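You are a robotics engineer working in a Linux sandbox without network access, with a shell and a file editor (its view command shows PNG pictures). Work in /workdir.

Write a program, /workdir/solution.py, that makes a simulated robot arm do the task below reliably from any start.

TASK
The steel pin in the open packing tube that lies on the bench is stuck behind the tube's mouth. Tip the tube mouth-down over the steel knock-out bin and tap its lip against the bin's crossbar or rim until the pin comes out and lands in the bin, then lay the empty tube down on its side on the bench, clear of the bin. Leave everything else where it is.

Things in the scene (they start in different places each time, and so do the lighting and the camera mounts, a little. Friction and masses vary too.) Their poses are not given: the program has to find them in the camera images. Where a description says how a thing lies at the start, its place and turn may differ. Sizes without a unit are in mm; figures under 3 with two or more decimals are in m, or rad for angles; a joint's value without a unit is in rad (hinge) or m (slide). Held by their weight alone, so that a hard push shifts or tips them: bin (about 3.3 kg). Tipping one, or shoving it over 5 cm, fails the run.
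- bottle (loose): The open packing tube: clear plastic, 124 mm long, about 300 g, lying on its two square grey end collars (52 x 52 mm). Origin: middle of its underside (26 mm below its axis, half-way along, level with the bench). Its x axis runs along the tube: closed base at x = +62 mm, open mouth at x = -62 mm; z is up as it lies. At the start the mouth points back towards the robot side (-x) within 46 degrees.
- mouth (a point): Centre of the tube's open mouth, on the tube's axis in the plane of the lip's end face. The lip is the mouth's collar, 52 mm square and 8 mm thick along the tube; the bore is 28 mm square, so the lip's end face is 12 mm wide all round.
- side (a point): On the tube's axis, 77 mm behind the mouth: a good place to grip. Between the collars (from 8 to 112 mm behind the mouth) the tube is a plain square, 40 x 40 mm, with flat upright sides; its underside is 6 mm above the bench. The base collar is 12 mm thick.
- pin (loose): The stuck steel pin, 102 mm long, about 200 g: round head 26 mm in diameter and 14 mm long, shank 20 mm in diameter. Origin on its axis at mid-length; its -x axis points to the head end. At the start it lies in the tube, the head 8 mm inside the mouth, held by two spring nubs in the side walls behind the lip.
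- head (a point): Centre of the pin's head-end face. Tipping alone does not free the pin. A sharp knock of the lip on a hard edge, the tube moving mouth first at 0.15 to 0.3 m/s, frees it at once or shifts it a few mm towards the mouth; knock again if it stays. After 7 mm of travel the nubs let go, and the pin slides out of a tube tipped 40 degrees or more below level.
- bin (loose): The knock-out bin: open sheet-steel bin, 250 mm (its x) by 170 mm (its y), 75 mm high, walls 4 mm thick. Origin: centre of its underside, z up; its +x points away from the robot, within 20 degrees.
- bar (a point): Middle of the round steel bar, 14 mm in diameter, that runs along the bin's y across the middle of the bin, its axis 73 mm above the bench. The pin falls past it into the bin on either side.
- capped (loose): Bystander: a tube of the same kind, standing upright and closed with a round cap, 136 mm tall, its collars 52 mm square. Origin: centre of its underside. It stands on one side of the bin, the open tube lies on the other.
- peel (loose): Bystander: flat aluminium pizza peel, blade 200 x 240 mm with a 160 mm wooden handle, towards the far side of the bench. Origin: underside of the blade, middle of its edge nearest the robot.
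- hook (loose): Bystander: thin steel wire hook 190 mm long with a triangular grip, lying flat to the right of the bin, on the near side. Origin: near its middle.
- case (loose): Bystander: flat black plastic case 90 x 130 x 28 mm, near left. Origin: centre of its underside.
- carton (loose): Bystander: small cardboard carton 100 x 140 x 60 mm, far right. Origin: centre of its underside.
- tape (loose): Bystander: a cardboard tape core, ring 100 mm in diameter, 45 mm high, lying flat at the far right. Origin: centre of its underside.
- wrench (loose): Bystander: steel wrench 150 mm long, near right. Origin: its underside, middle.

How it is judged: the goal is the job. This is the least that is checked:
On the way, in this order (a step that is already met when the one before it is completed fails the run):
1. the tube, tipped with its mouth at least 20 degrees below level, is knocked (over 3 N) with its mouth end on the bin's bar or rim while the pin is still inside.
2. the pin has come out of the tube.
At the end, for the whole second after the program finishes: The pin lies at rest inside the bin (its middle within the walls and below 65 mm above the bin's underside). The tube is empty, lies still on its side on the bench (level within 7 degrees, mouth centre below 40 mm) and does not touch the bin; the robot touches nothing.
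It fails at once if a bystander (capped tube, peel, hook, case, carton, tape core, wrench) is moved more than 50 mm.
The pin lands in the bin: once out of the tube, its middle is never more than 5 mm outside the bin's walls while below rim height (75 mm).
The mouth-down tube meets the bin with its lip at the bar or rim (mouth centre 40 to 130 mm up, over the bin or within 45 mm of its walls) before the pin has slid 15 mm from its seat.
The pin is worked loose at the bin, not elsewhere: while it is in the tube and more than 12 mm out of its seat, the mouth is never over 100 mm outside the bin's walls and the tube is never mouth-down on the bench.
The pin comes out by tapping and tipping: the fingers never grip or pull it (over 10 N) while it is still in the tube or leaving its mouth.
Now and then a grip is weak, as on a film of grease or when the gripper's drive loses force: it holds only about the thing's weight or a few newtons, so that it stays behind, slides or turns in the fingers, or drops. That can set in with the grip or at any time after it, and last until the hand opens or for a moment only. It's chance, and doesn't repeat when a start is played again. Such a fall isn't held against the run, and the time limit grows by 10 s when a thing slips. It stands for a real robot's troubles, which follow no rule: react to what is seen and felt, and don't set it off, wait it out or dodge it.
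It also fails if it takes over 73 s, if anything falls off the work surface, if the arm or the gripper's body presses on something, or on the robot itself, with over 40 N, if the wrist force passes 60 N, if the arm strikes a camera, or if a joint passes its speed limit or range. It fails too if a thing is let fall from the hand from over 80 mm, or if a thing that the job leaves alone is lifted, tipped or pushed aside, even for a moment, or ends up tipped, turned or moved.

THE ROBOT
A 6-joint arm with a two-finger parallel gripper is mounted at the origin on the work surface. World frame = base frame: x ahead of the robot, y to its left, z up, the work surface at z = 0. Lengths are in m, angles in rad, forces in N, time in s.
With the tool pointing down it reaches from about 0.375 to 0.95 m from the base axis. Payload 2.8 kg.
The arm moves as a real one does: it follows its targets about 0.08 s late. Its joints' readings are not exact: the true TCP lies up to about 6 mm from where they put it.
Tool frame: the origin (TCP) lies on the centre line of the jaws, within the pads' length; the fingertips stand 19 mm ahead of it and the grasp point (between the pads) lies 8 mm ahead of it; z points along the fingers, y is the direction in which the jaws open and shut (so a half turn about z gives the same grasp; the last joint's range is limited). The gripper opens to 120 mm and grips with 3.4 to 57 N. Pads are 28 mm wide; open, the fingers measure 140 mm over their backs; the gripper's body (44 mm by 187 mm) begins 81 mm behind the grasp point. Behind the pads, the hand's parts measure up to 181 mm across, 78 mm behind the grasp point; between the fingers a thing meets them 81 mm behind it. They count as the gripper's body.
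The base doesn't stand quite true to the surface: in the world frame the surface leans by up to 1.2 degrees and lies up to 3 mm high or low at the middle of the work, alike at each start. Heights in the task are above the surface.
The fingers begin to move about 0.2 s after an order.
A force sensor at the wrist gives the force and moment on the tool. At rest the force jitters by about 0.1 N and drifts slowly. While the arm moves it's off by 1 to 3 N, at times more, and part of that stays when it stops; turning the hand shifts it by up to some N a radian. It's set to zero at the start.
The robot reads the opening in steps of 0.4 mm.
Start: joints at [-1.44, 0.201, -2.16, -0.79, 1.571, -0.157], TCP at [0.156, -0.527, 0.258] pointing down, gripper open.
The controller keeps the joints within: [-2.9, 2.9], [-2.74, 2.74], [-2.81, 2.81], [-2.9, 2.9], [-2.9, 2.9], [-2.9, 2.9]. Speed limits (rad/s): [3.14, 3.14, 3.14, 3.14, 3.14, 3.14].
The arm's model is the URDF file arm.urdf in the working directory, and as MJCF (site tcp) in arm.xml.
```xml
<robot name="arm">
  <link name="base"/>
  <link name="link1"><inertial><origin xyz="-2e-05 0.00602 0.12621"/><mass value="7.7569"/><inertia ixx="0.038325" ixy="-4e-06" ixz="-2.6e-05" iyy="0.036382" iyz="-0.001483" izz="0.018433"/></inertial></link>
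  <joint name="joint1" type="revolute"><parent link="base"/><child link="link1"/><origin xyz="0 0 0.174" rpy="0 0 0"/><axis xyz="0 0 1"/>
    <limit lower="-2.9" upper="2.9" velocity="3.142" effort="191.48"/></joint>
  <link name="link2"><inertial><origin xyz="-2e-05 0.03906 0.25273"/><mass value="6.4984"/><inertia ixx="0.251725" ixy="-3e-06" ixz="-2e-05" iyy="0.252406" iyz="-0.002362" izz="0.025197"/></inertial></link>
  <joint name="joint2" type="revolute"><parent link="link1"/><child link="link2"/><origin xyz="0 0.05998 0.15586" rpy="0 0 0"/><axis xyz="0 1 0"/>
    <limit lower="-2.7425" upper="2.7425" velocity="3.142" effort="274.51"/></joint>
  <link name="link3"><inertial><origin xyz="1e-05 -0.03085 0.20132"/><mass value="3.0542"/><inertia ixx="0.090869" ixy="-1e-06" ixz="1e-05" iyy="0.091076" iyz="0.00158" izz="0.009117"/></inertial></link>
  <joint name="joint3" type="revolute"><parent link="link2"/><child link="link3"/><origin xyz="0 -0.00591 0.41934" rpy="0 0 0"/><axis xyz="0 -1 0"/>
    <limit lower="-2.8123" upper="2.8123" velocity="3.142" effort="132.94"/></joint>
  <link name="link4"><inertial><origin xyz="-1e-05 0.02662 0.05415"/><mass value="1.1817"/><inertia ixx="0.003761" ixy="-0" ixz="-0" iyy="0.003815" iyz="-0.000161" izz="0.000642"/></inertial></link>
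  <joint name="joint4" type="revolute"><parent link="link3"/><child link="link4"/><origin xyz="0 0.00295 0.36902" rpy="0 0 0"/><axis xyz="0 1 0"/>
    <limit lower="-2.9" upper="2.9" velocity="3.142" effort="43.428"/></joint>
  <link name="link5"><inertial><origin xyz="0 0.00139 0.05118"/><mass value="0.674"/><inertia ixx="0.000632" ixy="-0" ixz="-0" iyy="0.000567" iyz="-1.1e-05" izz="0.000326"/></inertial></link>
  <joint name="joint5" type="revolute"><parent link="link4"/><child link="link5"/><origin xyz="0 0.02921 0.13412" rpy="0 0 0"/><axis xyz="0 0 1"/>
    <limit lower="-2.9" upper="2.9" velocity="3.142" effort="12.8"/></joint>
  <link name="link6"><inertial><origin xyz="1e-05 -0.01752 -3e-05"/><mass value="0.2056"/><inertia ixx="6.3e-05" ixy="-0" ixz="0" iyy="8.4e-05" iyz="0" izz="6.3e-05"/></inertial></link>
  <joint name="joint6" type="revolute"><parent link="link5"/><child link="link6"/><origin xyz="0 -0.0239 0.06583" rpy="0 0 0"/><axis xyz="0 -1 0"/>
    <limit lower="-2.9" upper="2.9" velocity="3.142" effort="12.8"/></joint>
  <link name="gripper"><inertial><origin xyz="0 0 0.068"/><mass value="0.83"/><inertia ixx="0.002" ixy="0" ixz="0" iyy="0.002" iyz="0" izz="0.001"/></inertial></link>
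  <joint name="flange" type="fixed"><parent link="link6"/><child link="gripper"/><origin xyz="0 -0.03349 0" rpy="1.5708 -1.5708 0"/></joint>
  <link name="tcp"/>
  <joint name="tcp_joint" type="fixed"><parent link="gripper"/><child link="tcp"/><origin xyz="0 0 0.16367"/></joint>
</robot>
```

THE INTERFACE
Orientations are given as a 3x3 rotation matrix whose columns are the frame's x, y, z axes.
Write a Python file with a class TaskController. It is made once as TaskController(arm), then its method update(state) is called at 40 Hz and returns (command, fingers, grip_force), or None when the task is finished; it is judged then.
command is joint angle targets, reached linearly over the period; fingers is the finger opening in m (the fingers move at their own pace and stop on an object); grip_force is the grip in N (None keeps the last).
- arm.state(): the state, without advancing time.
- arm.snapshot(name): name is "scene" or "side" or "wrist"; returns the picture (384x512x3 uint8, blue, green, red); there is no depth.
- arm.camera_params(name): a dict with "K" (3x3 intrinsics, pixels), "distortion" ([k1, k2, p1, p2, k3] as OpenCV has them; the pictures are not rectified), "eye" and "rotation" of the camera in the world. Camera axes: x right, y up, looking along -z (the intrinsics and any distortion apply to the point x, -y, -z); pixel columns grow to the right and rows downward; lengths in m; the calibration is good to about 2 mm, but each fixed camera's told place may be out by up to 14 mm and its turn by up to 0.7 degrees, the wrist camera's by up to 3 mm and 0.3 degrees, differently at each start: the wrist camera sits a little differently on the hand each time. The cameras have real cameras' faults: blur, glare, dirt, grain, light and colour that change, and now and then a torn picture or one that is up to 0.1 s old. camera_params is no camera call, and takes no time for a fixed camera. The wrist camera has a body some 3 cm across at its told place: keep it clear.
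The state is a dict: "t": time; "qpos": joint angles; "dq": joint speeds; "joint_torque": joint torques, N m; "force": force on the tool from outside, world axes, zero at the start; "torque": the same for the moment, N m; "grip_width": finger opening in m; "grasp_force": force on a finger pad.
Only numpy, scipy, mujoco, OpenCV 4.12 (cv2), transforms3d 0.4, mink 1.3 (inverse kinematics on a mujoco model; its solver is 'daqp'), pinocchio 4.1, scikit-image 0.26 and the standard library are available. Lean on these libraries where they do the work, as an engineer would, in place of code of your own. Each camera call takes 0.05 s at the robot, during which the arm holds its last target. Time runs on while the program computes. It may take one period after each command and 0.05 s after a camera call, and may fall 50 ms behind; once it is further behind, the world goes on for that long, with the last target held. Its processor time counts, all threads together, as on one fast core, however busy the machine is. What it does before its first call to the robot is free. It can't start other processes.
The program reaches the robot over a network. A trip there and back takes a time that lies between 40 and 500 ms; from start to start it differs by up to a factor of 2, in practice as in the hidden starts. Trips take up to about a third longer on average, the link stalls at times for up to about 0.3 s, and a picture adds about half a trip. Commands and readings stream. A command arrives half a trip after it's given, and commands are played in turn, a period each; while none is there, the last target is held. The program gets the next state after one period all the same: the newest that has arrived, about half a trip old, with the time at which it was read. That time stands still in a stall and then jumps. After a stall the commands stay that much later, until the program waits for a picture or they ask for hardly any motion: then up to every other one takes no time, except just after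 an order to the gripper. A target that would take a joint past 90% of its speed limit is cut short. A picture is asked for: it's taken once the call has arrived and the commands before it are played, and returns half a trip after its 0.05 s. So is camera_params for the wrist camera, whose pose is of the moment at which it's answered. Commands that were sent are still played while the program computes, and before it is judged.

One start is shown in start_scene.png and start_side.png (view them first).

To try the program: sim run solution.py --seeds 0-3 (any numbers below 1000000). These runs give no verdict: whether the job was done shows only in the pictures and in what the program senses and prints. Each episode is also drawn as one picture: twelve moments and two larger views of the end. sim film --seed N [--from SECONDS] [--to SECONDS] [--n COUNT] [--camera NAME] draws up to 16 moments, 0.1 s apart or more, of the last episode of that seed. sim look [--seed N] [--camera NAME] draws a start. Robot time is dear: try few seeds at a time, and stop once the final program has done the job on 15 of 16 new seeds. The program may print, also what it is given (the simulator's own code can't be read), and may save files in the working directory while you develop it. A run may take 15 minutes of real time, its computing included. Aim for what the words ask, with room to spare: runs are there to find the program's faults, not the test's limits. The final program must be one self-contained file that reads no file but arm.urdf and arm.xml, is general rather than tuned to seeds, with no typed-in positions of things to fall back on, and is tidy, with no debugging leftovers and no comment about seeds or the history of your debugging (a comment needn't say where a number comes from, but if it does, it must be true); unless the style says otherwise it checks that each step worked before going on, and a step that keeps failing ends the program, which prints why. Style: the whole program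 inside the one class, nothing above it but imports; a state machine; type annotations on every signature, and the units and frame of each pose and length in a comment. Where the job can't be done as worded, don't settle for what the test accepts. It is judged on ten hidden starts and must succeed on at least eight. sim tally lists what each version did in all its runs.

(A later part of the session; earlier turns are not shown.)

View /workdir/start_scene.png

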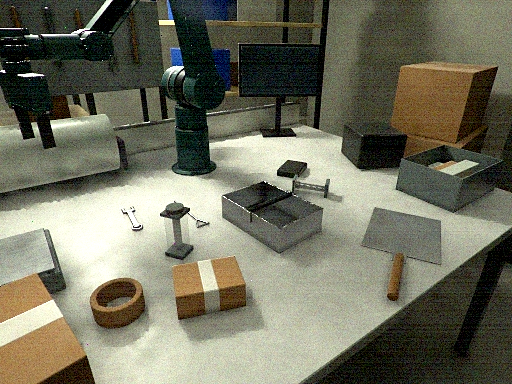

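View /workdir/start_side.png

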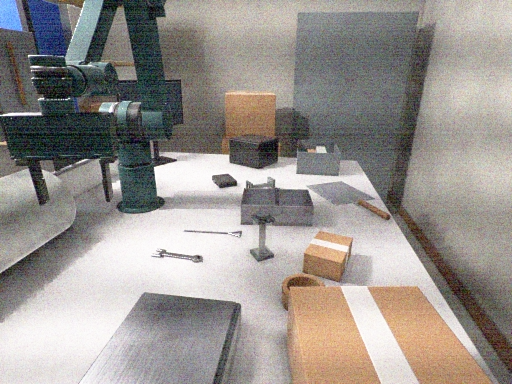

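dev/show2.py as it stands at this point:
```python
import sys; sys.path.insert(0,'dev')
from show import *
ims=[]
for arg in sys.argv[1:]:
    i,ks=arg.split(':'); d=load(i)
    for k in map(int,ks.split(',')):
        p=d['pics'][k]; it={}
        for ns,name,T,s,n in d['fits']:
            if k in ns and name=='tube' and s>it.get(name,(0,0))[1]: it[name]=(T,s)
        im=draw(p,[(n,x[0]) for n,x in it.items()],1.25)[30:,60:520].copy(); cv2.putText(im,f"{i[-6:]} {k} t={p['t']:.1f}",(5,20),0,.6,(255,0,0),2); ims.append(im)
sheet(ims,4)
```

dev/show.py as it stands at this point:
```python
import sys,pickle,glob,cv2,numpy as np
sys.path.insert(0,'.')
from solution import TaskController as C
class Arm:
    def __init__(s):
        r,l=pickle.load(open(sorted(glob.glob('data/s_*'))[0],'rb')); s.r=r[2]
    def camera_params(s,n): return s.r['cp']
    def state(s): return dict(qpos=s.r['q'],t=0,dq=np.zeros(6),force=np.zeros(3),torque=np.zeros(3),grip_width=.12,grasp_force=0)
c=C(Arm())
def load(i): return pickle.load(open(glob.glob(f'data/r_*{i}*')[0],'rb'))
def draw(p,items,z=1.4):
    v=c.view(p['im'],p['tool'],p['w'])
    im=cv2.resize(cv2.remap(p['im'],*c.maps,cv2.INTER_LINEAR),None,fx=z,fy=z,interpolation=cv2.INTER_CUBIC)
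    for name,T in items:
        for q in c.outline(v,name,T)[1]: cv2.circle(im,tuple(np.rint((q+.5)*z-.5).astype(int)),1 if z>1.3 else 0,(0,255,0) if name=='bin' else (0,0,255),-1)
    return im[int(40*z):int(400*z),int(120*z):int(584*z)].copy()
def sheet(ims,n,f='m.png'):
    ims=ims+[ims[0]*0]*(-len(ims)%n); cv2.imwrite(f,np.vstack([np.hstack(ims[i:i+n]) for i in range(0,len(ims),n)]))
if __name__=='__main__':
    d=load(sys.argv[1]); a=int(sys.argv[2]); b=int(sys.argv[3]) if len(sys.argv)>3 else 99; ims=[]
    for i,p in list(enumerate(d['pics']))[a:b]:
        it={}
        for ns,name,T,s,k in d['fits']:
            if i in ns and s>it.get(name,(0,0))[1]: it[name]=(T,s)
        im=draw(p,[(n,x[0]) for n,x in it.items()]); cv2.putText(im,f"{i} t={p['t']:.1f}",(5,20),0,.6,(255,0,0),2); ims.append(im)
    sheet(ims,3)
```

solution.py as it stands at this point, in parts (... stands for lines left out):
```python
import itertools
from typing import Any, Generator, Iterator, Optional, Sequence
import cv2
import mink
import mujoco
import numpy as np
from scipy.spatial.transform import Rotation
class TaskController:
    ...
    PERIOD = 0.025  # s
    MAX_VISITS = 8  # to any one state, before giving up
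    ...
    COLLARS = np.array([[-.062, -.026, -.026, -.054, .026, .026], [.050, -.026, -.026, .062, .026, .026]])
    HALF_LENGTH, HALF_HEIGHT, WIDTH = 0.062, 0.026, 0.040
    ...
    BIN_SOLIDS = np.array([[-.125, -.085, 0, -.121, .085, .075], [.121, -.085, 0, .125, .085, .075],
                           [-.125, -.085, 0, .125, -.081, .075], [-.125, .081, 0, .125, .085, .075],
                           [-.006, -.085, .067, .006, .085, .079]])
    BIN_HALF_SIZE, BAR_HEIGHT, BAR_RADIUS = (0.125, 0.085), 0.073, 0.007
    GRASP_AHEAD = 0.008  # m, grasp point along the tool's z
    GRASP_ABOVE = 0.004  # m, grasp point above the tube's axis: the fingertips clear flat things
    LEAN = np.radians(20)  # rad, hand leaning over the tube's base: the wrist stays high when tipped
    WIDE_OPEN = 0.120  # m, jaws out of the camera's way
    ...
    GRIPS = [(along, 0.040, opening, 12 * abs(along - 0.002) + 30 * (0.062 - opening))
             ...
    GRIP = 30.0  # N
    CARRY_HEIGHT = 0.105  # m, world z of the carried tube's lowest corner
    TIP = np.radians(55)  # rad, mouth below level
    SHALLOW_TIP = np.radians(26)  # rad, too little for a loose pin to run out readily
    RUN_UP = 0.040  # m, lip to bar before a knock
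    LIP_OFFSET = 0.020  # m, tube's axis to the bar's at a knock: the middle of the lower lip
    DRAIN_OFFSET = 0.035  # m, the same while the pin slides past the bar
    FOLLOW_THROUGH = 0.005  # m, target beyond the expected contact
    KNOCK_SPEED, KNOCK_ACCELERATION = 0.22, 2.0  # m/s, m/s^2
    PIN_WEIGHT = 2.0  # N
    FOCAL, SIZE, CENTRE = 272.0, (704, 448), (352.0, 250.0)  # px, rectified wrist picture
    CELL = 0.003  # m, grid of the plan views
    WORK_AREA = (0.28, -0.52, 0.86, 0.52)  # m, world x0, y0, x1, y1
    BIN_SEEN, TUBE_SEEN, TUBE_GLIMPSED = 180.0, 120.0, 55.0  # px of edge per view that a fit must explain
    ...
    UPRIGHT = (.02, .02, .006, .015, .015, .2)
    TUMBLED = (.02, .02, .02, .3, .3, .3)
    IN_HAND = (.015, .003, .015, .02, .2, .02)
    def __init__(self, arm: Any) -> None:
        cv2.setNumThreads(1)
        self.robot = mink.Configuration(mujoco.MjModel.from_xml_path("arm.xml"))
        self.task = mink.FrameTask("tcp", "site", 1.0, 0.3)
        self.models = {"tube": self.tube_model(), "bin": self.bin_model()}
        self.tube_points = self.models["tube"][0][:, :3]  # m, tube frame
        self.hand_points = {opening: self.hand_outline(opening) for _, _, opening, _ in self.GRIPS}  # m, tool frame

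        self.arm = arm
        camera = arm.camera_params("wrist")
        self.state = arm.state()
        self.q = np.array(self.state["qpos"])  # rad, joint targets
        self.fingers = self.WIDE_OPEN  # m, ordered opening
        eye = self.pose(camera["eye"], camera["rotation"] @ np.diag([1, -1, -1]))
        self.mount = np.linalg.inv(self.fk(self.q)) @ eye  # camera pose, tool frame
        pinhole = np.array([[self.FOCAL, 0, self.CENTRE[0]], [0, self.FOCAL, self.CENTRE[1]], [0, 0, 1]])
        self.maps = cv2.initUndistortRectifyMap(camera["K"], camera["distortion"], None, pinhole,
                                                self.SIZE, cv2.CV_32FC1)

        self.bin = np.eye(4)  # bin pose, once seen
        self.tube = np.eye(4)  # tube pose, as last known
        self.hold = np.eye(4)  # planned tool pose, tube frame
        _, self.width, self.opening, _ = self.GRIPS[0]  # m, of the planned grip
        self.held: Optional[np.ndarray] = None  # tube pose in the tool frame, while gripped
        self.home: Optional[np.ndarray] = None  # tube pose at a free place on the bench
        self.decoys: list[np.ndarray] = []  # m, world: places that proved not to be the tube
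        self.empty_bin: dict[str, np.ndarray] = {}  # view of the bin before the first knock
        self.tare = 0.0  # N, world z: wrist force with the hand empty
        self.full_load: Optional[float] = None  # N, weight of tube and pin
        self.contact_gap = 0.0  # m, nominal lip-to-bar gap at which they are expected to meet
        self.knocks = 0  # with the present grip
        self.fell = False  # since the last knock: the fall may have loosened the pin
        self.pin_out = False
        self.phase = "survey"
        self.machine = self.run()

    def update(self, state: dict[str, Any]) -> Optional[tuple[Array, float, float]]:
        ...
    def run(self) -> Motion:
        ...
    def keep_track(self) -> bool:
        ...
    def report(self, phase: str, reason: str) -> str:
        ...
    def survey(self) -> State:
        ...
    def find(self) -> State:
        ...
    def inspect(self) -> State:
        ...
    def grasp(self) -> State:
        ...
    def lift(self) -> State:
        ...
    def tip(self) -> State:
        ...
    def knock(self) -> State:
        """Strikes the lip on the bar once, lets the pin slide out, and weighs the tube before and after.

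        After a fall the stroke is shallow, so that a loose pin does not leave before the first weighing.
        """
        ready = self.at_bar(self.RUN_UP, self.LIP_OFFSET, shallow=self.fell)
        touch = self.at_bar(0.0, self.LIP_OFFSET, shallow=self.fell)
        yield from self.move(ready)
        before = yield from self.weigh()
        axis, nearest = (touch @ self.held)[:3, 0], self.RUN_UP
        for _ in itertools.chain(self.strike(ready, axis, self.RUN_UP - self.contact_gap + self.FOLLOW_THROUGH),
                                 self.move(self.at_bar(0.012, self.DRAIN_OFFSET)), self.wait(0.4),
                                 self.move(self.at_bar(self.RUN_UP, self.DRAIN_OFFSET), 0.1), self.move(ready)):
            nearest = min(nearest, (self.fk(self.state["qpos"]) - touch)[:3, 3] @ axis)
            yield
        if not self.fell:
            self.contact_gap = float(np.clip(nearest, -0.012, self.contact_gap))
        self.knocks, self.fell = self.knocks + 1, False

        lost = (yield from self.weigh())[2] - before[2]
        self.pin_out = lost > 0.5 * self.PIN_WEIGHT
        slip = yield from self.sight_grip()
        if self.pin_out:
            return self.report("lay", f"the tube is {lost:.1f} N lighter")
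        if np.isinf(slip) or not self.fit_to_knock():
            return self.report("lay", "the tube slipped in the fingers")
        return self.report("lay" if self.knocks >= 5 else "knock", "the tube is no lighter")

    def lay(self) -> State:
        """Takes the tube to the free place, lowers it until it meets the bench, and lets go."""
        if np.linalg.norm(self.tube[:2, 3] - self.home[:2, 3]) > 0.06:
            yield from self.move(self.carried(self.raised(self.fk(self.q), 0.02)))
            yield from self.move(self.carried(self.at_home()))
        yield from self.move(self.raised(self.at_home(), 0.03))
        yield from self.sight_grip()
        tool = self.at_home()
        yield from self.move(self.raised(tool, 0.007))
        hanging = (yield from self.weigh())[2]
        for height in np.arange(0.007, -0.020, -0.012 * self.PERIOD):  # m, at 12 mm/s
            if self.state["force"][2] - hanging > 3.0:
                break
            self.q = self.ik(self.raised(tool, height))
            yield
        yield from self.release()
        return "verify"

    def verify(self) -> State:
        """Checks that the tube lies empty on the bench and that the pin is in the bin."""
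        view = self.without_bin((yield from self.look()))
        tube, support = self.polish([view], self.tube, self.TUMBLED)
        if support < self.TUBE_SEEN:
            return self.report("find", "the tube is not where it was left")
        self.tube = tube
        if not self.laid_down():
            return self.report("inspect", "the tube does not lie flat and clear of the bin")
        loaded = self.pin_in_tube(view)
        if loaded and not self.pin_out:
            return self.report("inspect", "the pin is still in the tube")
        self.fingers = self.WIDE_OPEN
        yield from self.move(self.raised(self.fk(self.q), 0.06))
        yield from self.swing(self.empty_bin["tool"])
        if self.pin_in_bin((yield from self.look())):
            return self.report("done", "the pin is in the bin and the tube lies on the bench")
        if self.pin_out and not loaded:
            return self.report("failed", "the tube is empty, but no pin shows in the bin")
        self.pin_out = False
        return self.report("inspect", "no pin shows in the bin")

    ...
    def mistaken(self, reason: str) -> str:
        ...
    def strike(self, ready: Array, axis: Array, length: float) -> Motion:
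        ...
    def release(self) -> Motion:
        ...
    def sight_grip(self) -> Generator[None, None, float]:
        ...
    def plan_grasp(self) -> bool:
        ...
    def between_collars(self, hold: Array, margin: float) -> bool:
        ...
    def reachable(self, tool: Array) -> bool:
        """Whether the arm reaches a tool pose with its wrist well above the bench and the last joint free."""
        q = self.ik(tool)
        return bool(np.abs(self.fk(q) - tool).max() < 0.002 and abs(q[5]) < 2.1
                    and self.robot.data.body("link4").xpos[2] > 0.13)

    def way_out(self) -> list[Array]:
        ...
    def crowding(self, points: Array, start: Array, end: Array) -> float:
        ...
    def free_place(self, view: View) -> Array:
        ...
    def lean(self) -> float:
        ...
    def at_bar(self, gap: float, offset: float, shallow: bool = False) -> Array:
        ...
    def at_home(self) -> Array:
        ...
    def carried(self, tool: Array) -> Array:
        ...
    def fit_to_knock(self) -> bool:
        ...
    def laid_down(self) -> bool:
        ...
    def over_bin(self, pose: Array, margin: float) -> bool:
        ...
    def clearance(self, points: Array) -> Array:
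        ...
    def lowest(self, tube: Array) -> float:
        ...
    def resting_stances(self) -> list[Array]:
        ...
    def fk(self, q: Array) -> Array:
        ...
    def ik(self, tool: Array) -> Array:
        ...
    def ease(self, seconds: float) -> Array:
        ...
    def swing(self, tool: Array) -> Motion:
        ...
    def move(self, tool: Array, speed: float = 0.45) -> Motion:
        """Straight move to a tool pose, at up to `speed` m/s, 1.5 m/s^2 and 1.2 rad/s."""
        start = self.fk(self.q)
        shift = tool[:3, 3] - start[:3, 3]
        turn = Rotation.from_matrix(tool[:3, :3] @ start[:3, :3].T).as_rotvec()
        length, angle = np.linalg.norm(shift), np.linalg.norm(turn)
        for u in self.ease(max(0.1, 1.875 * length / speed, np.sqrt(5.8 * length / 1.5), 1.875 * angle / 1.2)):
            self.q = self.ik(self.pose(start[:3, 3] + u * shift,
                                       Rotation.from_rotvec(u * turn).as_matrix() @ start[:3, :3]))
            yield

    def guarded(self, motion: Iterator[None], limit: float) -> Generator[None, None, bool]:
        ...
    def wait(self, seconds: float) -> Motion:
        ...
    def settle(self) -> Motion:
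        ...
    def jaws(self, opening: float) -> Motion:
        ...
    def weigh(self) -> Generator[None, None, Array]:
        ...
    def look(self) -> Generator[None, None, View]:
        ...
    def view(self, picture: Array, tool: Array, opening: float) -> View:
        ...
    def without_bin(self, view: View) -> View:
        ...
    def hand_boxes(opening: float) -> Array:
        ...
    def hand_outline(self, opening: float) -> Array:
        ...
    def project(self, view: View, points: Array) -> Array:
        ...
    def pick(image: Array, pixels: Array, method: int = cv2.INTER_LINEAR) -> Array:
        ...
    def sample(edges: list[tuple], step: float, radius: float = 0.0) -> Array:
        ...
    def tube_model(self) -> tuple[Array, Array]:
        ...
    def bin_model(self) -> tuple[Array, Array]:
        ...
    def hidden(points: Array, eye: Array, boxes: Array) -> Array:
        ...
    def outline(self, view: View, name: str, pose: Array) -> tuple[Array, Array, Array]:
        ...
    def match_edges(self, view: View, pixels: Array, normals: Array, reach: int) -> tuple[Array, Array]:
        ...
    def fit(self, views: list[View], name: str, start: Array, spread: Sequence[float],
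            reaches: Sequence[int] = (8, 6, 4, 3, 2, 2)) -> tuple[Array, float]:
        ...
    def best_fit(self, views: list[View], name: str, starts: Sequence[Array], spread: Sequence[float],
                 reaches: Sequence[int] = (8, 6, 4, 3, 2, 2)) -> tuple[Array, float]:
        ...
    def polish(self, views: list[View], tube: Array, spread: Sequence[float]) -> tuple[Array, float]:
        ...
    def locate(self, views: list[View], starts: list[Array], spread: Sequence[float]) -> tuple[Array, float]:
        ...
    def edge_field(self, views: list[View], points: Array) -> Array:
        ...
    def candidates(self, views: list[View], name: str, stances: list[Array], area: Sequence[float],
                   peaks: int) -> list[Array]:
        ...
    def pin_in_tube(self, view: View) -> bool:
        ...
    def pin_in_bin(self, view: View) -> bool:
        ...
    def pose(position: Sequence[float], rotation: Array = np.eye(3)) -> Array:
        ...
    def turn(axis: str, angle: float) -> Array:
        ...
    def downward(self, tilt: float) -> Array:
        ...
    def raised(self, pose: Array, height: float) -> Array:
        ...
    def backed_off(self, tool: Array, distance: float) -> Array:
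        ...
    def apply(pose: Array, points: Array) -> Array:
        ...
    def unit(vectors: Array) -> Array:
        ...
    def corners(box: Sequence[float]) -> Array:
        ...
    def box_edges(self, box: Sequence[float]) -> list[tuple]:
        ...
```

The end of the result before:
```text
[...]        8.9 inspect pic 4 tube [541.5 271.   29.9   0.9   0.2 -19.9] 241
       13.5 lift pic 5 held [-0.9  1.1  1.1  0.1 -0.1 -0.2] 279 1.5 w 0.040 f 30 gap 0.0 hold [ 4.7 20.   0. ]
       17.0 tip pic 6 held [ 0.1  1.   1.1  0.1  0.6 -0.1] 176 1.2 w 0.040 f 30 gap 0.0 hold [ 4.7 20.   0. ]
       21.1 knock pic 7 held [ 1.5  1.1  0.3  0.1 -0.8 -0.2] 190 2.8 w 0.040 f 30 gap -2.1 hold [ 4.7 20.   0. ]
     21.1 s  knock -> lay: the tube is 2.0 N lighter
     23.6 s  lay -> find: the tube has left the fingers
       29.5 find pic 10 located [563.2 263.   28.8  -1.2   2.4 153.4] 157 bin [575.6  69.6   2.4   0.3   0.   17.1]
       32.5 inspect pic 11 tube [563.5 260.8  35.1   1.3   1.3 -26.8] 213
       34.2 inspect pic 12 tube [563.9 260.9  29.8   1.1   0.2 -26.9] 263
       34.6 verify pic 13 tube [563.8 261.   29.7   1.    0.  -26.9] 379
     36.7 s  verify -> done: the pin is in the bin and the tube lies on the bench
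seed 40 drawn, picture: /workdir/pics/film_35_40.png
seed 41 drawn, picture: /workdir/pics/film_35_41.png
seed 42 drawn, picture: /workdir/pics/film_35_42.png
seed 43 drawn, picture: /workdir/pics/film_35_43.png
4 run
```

```bash
cd /workdir; python dev/show2.py 32.2_1.2087:6,7,8,9 32.1_1.2229:6,11,13,14 32.2_1.2265:8,12,14
```

View /workdir/m.png

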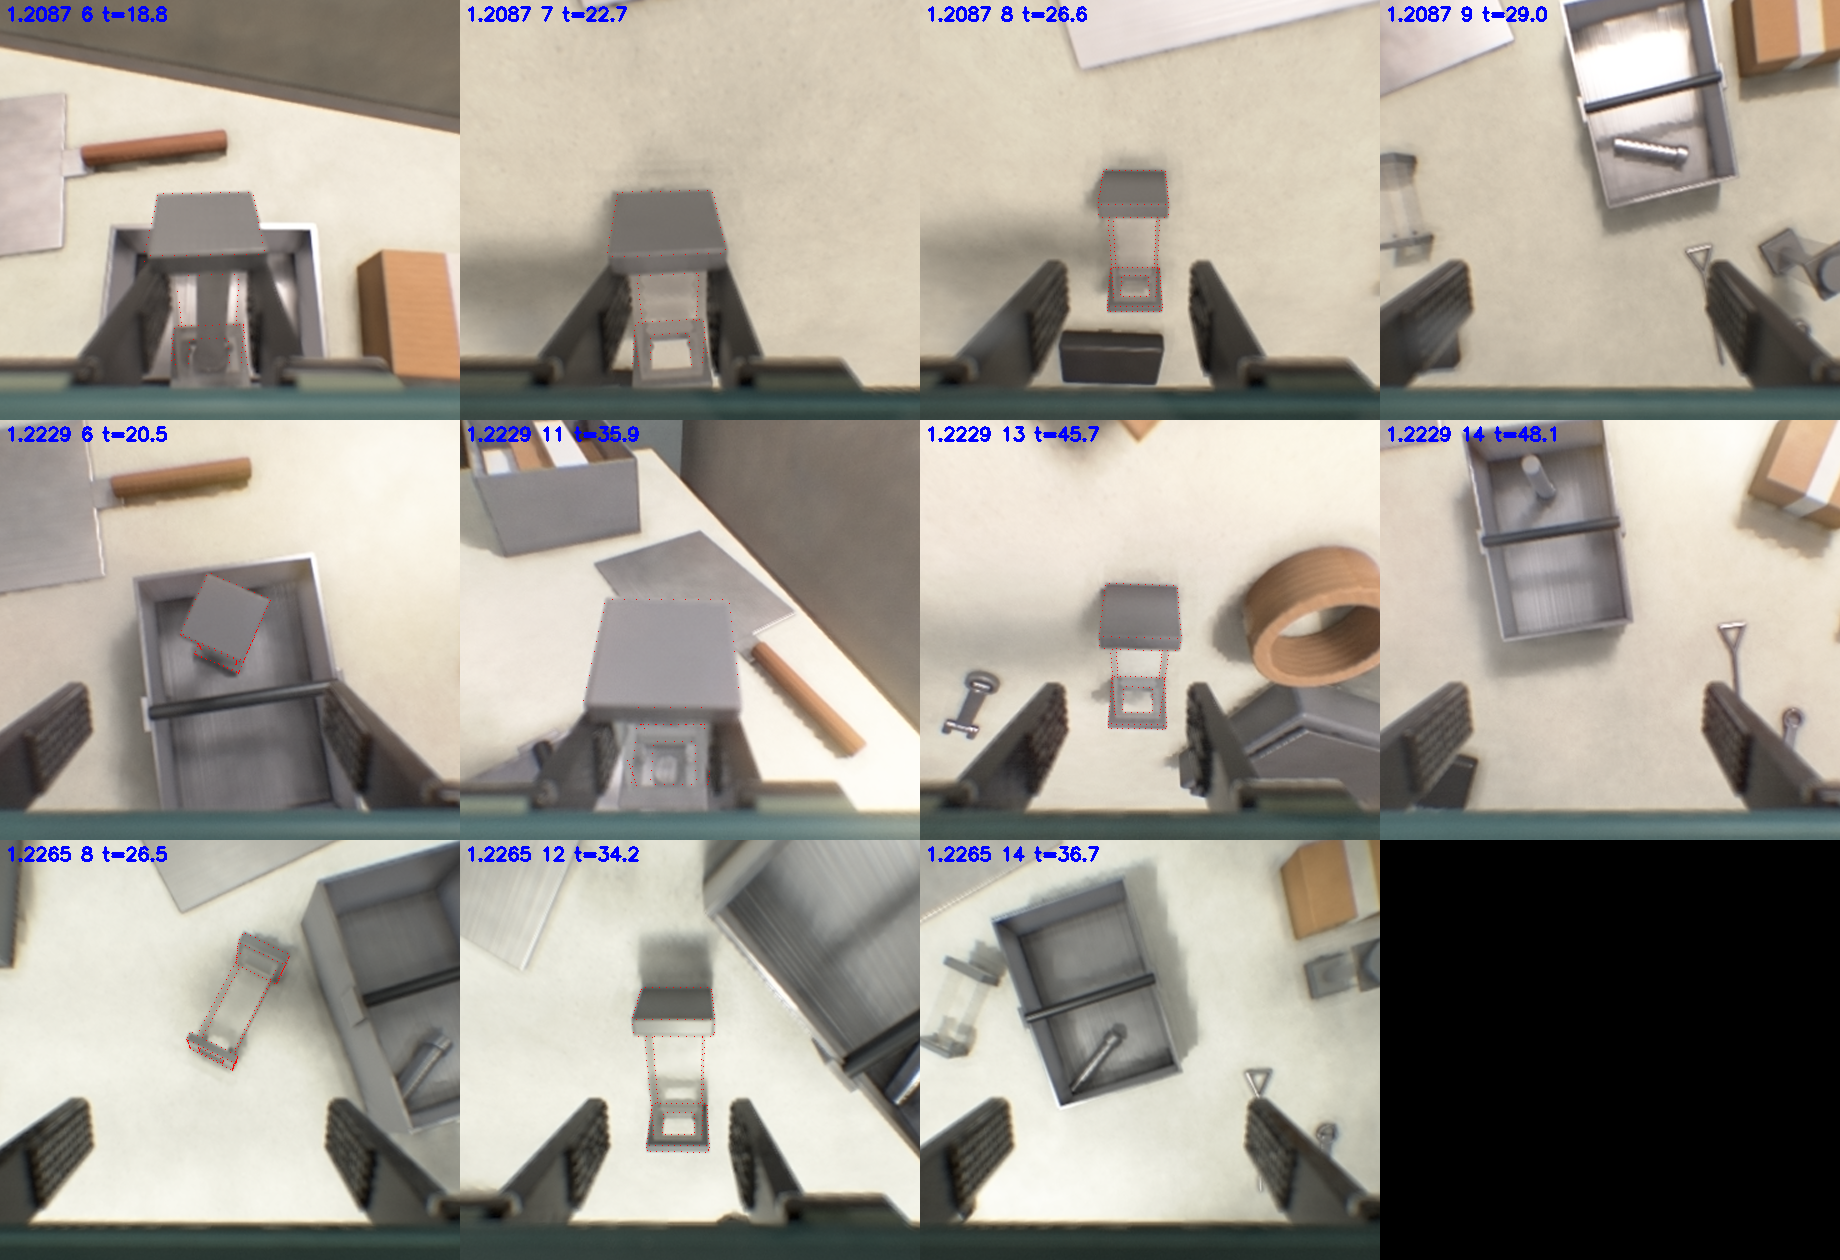

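```bash
cd /workdir; python - <<'E'
s=open('solution.py').read()
def rep(a,b,n=1):
    global s
    assert s.count(a)==n,(s.count(a),a)
    s=s.replace(a,b)
rep('''            yield from self.move(self.carried(self.raised(self.fk(self.q), 0.02)))
''','''            yield from self.move(self.carried(self.raised(self.fk(self.q), 0.02)))
            if not self.pin_out and self.over_bin(self.tube, 0.0):
                yield from self.wait(0.6)  # a pin jarred loose falls here, not on the way
''')
rep('''        self.pin_out = False
        self.phase''','''        self.pin_out = False
        self.knocked_out = False  # the pin was felt to leave at a knock
        self.phase''')
rep("self.pin_out = lost > 0.5","self.pin_out = self.knocked_out = lost > 0.5")
rep('''            return self.report("done", "the pin is in the bin and the tube lies on the bench")''','''            doubt = "" if self.knocked_out else ", but the pin was not felt to leave at a knock"
            return self.report("done", f"the pin is in the bin and the tube lies on the bench{doubt}")''')
rep('''        self.pin_out = False
        return self.report("inspect", "no pin''','''        self.pin_out = self.knocked_out = False
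        return self.report("inspect", "no pin''')
rep("and abs(q[5]) < 2.1\n","and abs(q[2]) < 2.72 and abs(q[5]) < 2.1\n")
rep("with its wrist well above the bench and the last joint free.","with its wrist well above the bench and room in its joints.")
open('solution.py','w').write(s)
E
sim run solution.py --seeds 100-107
```

```text
seed 100: ran (35.66 s, 1.66 s of it while the program computed)
  peaks (forces smoothed over 0.04 s; joint_speed as a share of its limit): {'wrist_N': 16.62, 'joint_speed': 0.82}
  printed:
     23.5 s  knock -> lay: the tube is 2.3 N lighter
     34.3 s  verify -> done: the pin is in the bin and the tube lies on the bench
seed 101: ran (34.2 s, 1.74 s of it while the program computed)
  peaks (forces smoothed over 0.04 s; joint_speed as a share of its limit): {'wrist_N': 18.17, 'joint_speed': 0.75}
  printed:
     22.8 s  knock -> lay: the tube is 2.1 N lighter
     32.8 s  verify -> done: the pin is in the bin and the tube lies on the bench
seed 102: ran (34.14 s, 1.29 s of it while the program computed)
  peaks (forces smoothed over 0.04 s; joint_speed as a share of its limit): {'wrist_N': 16.15, 'joint_speed': 0.88}
  printed:
     22.5 s  knock -> lay: the tube is 1.7 N lighter
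     32.8 s  verify -> done: the pin is in the bin and the tube lies on the bench
seed 103: ran (33.14 s, 1.32 s of it while the program computed)
  peaks (forces smoothed over 0.04 s; joint_speed as a share of its limit): {'wrist_N': 30.84, 'joint_speed': 0.7}
  printed:
     22.4 s  knock -> lay: the tube is 2.1 N lighter
     31.7 s  verify -> done: the pin is in the bin and the tube lies on the bench
seed 104: ran (33.47 s, 1.21 s of it while the program computed)
  peaks (forces smoothed over 0.04 s; joint_speed as a share of its limit): {'wrist_N': 11.87, 'joint_speed': 0.73}
  printed:
     21.8 s  knock -> lay: the tube is 2.1 N lighter
     32.1 s  verify -> done: the pin is in the bin and the tube lies on the bench
seed 105: ran (34.01 s, 1.26 s of it while the program computed)
  peaks (forces smoothed over 0.04 s; joint_speed as a share of its limit): {'wrist_N': 16.98, 'joint_speed': 0.72}
  printed:
     22.7 s  knock -> lay: the tube is 2.0 N lighter
     32.6 s  verify -> done: the pin is in the bin and the tube lies on the bench
seed 106: ran (32.48 s, 1.25 s of it while the program computed)
  peaks (forces smoothed over 0.04 s; joint_speed as a share of its limit): {'wrist_N': 12.25, 'joint_speed': 0.79}
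  printed:
     21.3 s  knock -> lay: the tube is 2.2 N lighter
     31.1 s  verify -> done: the pin is in the bin and the tube lies on the bench
seed 107: ran (34.18 s, 1.29 s of it while the program computed)
  peaks (forces smoothed over 0.04 s; joint_speed as a share of its limit): {'wrist_N': 19.23, 'joint_speed': 0.82}
  printed:
     23.0 s  knock -> lay: the tube is 2.0 N lighter
     32.8 s  verify -> done: the pin is in the bin and the tube lies on the bench
seed 100 drawn, picture: /workdir/pics/film_43_100.png
seed 101 drawn, picture: /workdir/pics/film_43_101.png
seed 102 drawn, picture: /workdir/pics/film_43_102.png
seed 103 drawn, picture: /workdir/pics/film_43_103.png
seed 104 drawn, picture: /workdir/pics/film_43_104.png
seed 105 drawn, picture: /workdir/pics/film_43_105.png
seed 106 drawn, picture: /workdir/pics/film_43_106.png
seed 107 drawn, picture: /workdir/pics/film_43_107.png
8 run
```

```bash
cd /workdir; python -c "
import sys; sys.path.insert(0,'dev')
from show import *
for f in sorted(glob.glob('data/r_*'))[2:]:
    d=pickle.load(open(f,'rb')); L=d['log']; Q=np.array([x[1] for x in L]); V=abs(np.array([x[0]['dq'] for x in L]))/3.14; C=abs(np.diff(Q,axis=0))*40/3.14
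    i,j=np.unravel_index(V.argmax(),V.shape); a,b=np.unravel_index(C.argmax(),C.shape)
    print(f'meas {V.max():.2f} j{j+1} {L[i][3]} t{L[i][0][\"t\"]:.1f} cmdnear {C[max(0,i-14):i,j].max():.2f} | cmd {C.max():.2f} j{b+1} {L[a][3]}')
sheet([cv2.imread(f'pics/film_43_{s}.png')[675:][::1] for s in range(100,108)],2)
"
```

View /workdir/m.png

```text
meas 0.53 j6 inspect t6.4 cmdnear 0.54 | cmd 0.54 j6 inspect
meas 0.77 j4 tip t13.9 cmdnear 0.77 | cmd 0.77 j4 tip
meas 0.54 j4 tip t14.3 cmdnear 0.55 | cmd 0.55 j4 tip
meas 0.67 j4 tip t15.9 cmdnear 0.66 | cmd 0.66 j4 tip
meas 0.66 j4 inspect t8.2 cmdnear 0.67 | cmd 0.67 j4 inspect
meas 0.61 j4 tip t14.7 cmdnear 0.61 | cmd 0.61 j4 tip
meas 0.53 j6 inspect t6.5 cmdnear 0.54 | cmd 0.54 j6 verify
meas 0.57 j4 inspect t7.2 cmdnear 0.61 | cmd 0.61 j4 inspect
meas 0.57 j4 tip t13.9 cmdnear 0.57 | cmd 0.57 j4 tip
meas 0.62 j4 inspect t8.4 cmdnear 0.64 | cmd 0.64 j4 inspect
meas 0.61 j4 inspect t7.6 cmdnear 0.62 | cmd 0.62 j4 inspect
meas 0.60 j4 inspect t8.0 cmdnear 0.61 | cmd 0.61 j4 inspect
meas 0.62 j4 inspect t7.7 cmdnear 0.63 | cmd 0.64 j4 inspect
meas 0.66 j4 tip t16.1 cmdnear 0.67 | cmd 0.67 j4 tip
meas 0.53 j4 tip t13.7 cmdnear 0.52 | cmd 0.53 j6 verify
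meas 0.58 j4 inspect t8.4 cmdnear 0.58 | cmd 0.59 j4 inspect
meas 0.77 j4 lay t69.8 cmdnear 0.80 | cmd 0.80 j4 lay
meas 0.57 j4 tip t15.3 cmdnear 0.58 | cmd 0.58 j4 tip
meas 0.67 j4 inspect t8.1 cmdnear 0.68 | cmd 0.68 j4 inspect
meas 0.67 j4 tip t30.9 cmdnear 0.67 | cmd 0.70 j4 inspect
meas 0.74 j4 tip t16.5 cmdnear 0.76 | cmd 0.76 j4 tip
meas 0.78 j4 tip t16.8 cmdnear 0.80 | cmd 0.80 j4 tip
meas 0.68 j4 knock t34.3 cmdnear 0.68 | cmd 0.70 j4 knock
meas 0.78 j4 tip t16.9 cmdnear 0.80 | cmd 0.80 j4 tip
meas 0.72 j4 find t18.8 cmdnear 0.63 | cmd 0.74 j4 tip
meas 0.68 j4 tip t17.7 cmdnear 0.68 | cmd 0.68 j4 tip
meas 0.72 j4 tip t16.0 cmdnear 0.74 | cmd 0.74 j4 tip
meas 0.73 j4 tip t18.0 cmdnear 0.75 | cmd 0.75 j4 tip
```

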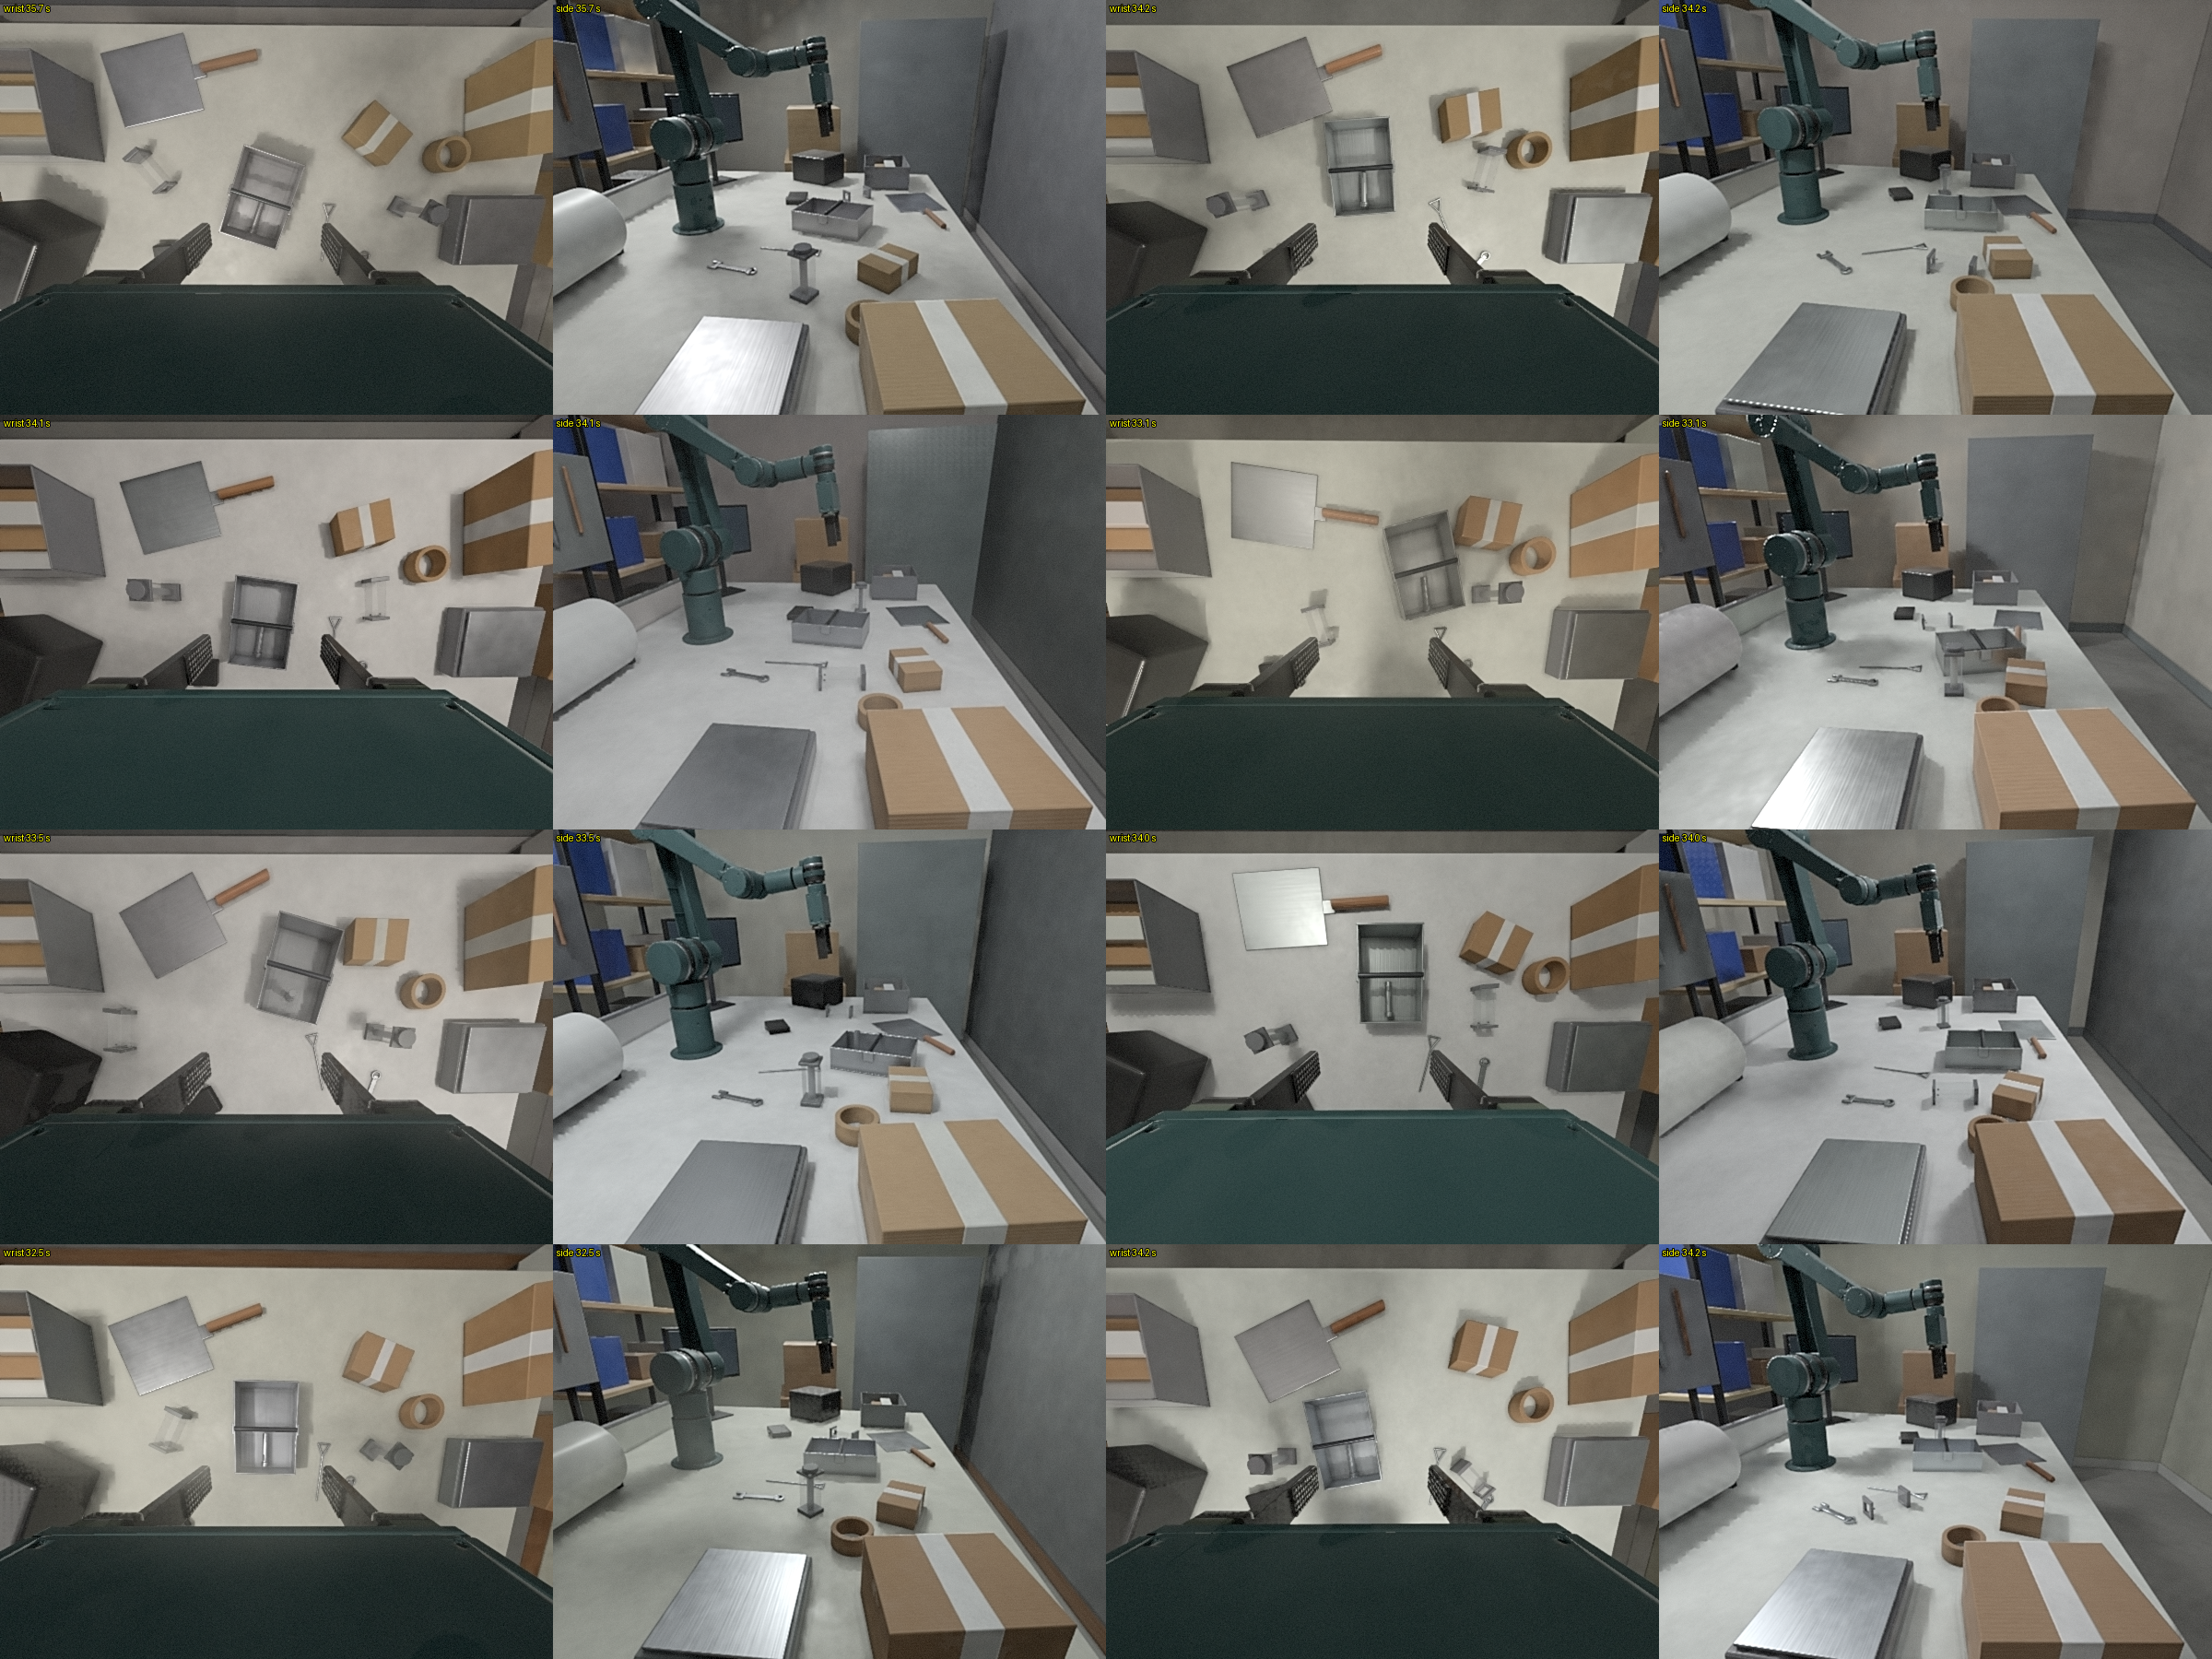

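```bash
cd /workdir; python - <<'E'
s=open('solution.py').read()
a='''        length, angle = np.linalg.norm(shift), np.linalg.norm(turn)
        for u in self.ease(max(0.1, 1.875 * length / speed, np.sqrt(5.8 * length / 1.5), 1.875 * angle / 1.2)):
'''
b='''        length, travel = np.linalg.norm(shift), np.abs(self.ik(tool) - self.q).max()  # m, rad
        at_peak = max(length / speed, np.linalg.norm(turn) / 1.2, travel / 1.6)  # s
        for u in self.ease(max(0.1, 1.875 * at_peak, np.sqrt(5.8 * length / 1.5))):
'''
assert a in s; s=s.replace(a,b)
s=s.replace("at up to `speed` m/s, 1.5 m/s^2 and 1.2 rad/s.","at up to `speed` m/s, 1.5 m/s^2, 1.2 rad/s and about 1.6 rad/s in a joint.")
open('solution.py','w').write(s)
E
awk 'length>120{print FNR": "length}' solution.py; sim run solution.py --seeds 200-207 | grep -v "printed:\|drawn"
```

```text
seed 200: ran (32.04 s, 1.23 s of it while the program computed)
  peaks (forces smoothed over 0.04 s; joint_speed as a share of its limit): {'wrist_N': 19.12, 'joint_speed': 0.53}
     20.8 s  knock -> lay: the tube is 2.1 N lighter
     30.7 s  verify -> done: the pin is in the bin and the tube lies on the bench
seed 201: ran (34.04 s, 1.27 s of it while the program computed)
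  peaks (forces smoothed over 0.04 s; joint_speed as a share of its limit): {'wrist_N': 18.14, 'joint_speed': 0.53}
     22.8 s  knock -> lay: the tube is 2.2 N lighter
     32.7 s  verify -> done: the pin is in the bin and the tube lies on the bench
seed 202: ran (32.32 s, 1.29 s of it while the program computed)
  peaks (forces smoothed over 0.04 s; joint_speed as a share of its limit): {'wrist_N': 9.18, 'joint_speed': 0.54}
     22.0 s  knock -> lay: the tube is 1.9 N lighter
     31.0 s  verify -> done: the pin is in the bin and the tube lies on the bench
seed 203: ran (35.83 s, 1.34 s of it while the program computed)
  peaks (forces smoothed over 0.04 s; joint_speed as a share of its limit): {'wrist_N': 22.47, 'joint_speed': 0.53}
     23.8 s  knock -> lay: the tube is 1.6 N lighter
     34.4 s  verify -> done: the pin is in the bin and the tube lies on the bench
seed 204: ran (32.91 s, 1.88 s of it while the program computed)
  peaks (forces smoothed over 0.04 s; joint_speed as a share of its limit): {'wrist_N': 14.91, 'joint_speed': 0.55}
     22.1 s  knock -> lay: the tube is 2.1 N lighter
     31.5 s  verify -> done: the pin is in the bin and the tube lies on the bench
seed 205: ran (35.65 s, 1.41 s of it while the program computed)
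  peaks (forces smoothed over 0.04 s; joint_speed as a share of its limit): {'wrist_N': 11.92, 'joint_speed': 0.54}
     21.5 s  knock -> knock: the tube is no lighter
     24.8 s  knock -> lay: the tube is 1.8 N lighter
     34.3 s  verify -> done: the pin is in the bin and the tube lies on the bench
seed 206: ran (34.13 s, 1.37 s of it while the program computed)
  peaks (forces smoothed over 0.04 s; joint_speed as a share of its limit): {'wrist_N': 11.27, 'joint_speed': 0.54}
     22.6 s  knock -> lay: the tube is 2.4 N lighter
     32.7 s  verify -> done: the pin is in the bin and the tube lies on the bench
seed 207: ran (32.59 s, 1.31 s of it while the program computed)
  peaks (forces smoothed over 0.04 s; joint_speed as a share of its limit): {'wrist_N': 17.51, 'joint_speed': 0.56}
     21.7 s  knock -> lay: the tube is 2.1 N lighter
     31.2 s  verify -> done: the pin is in the bin and the tube lies on the bench
8 run
```

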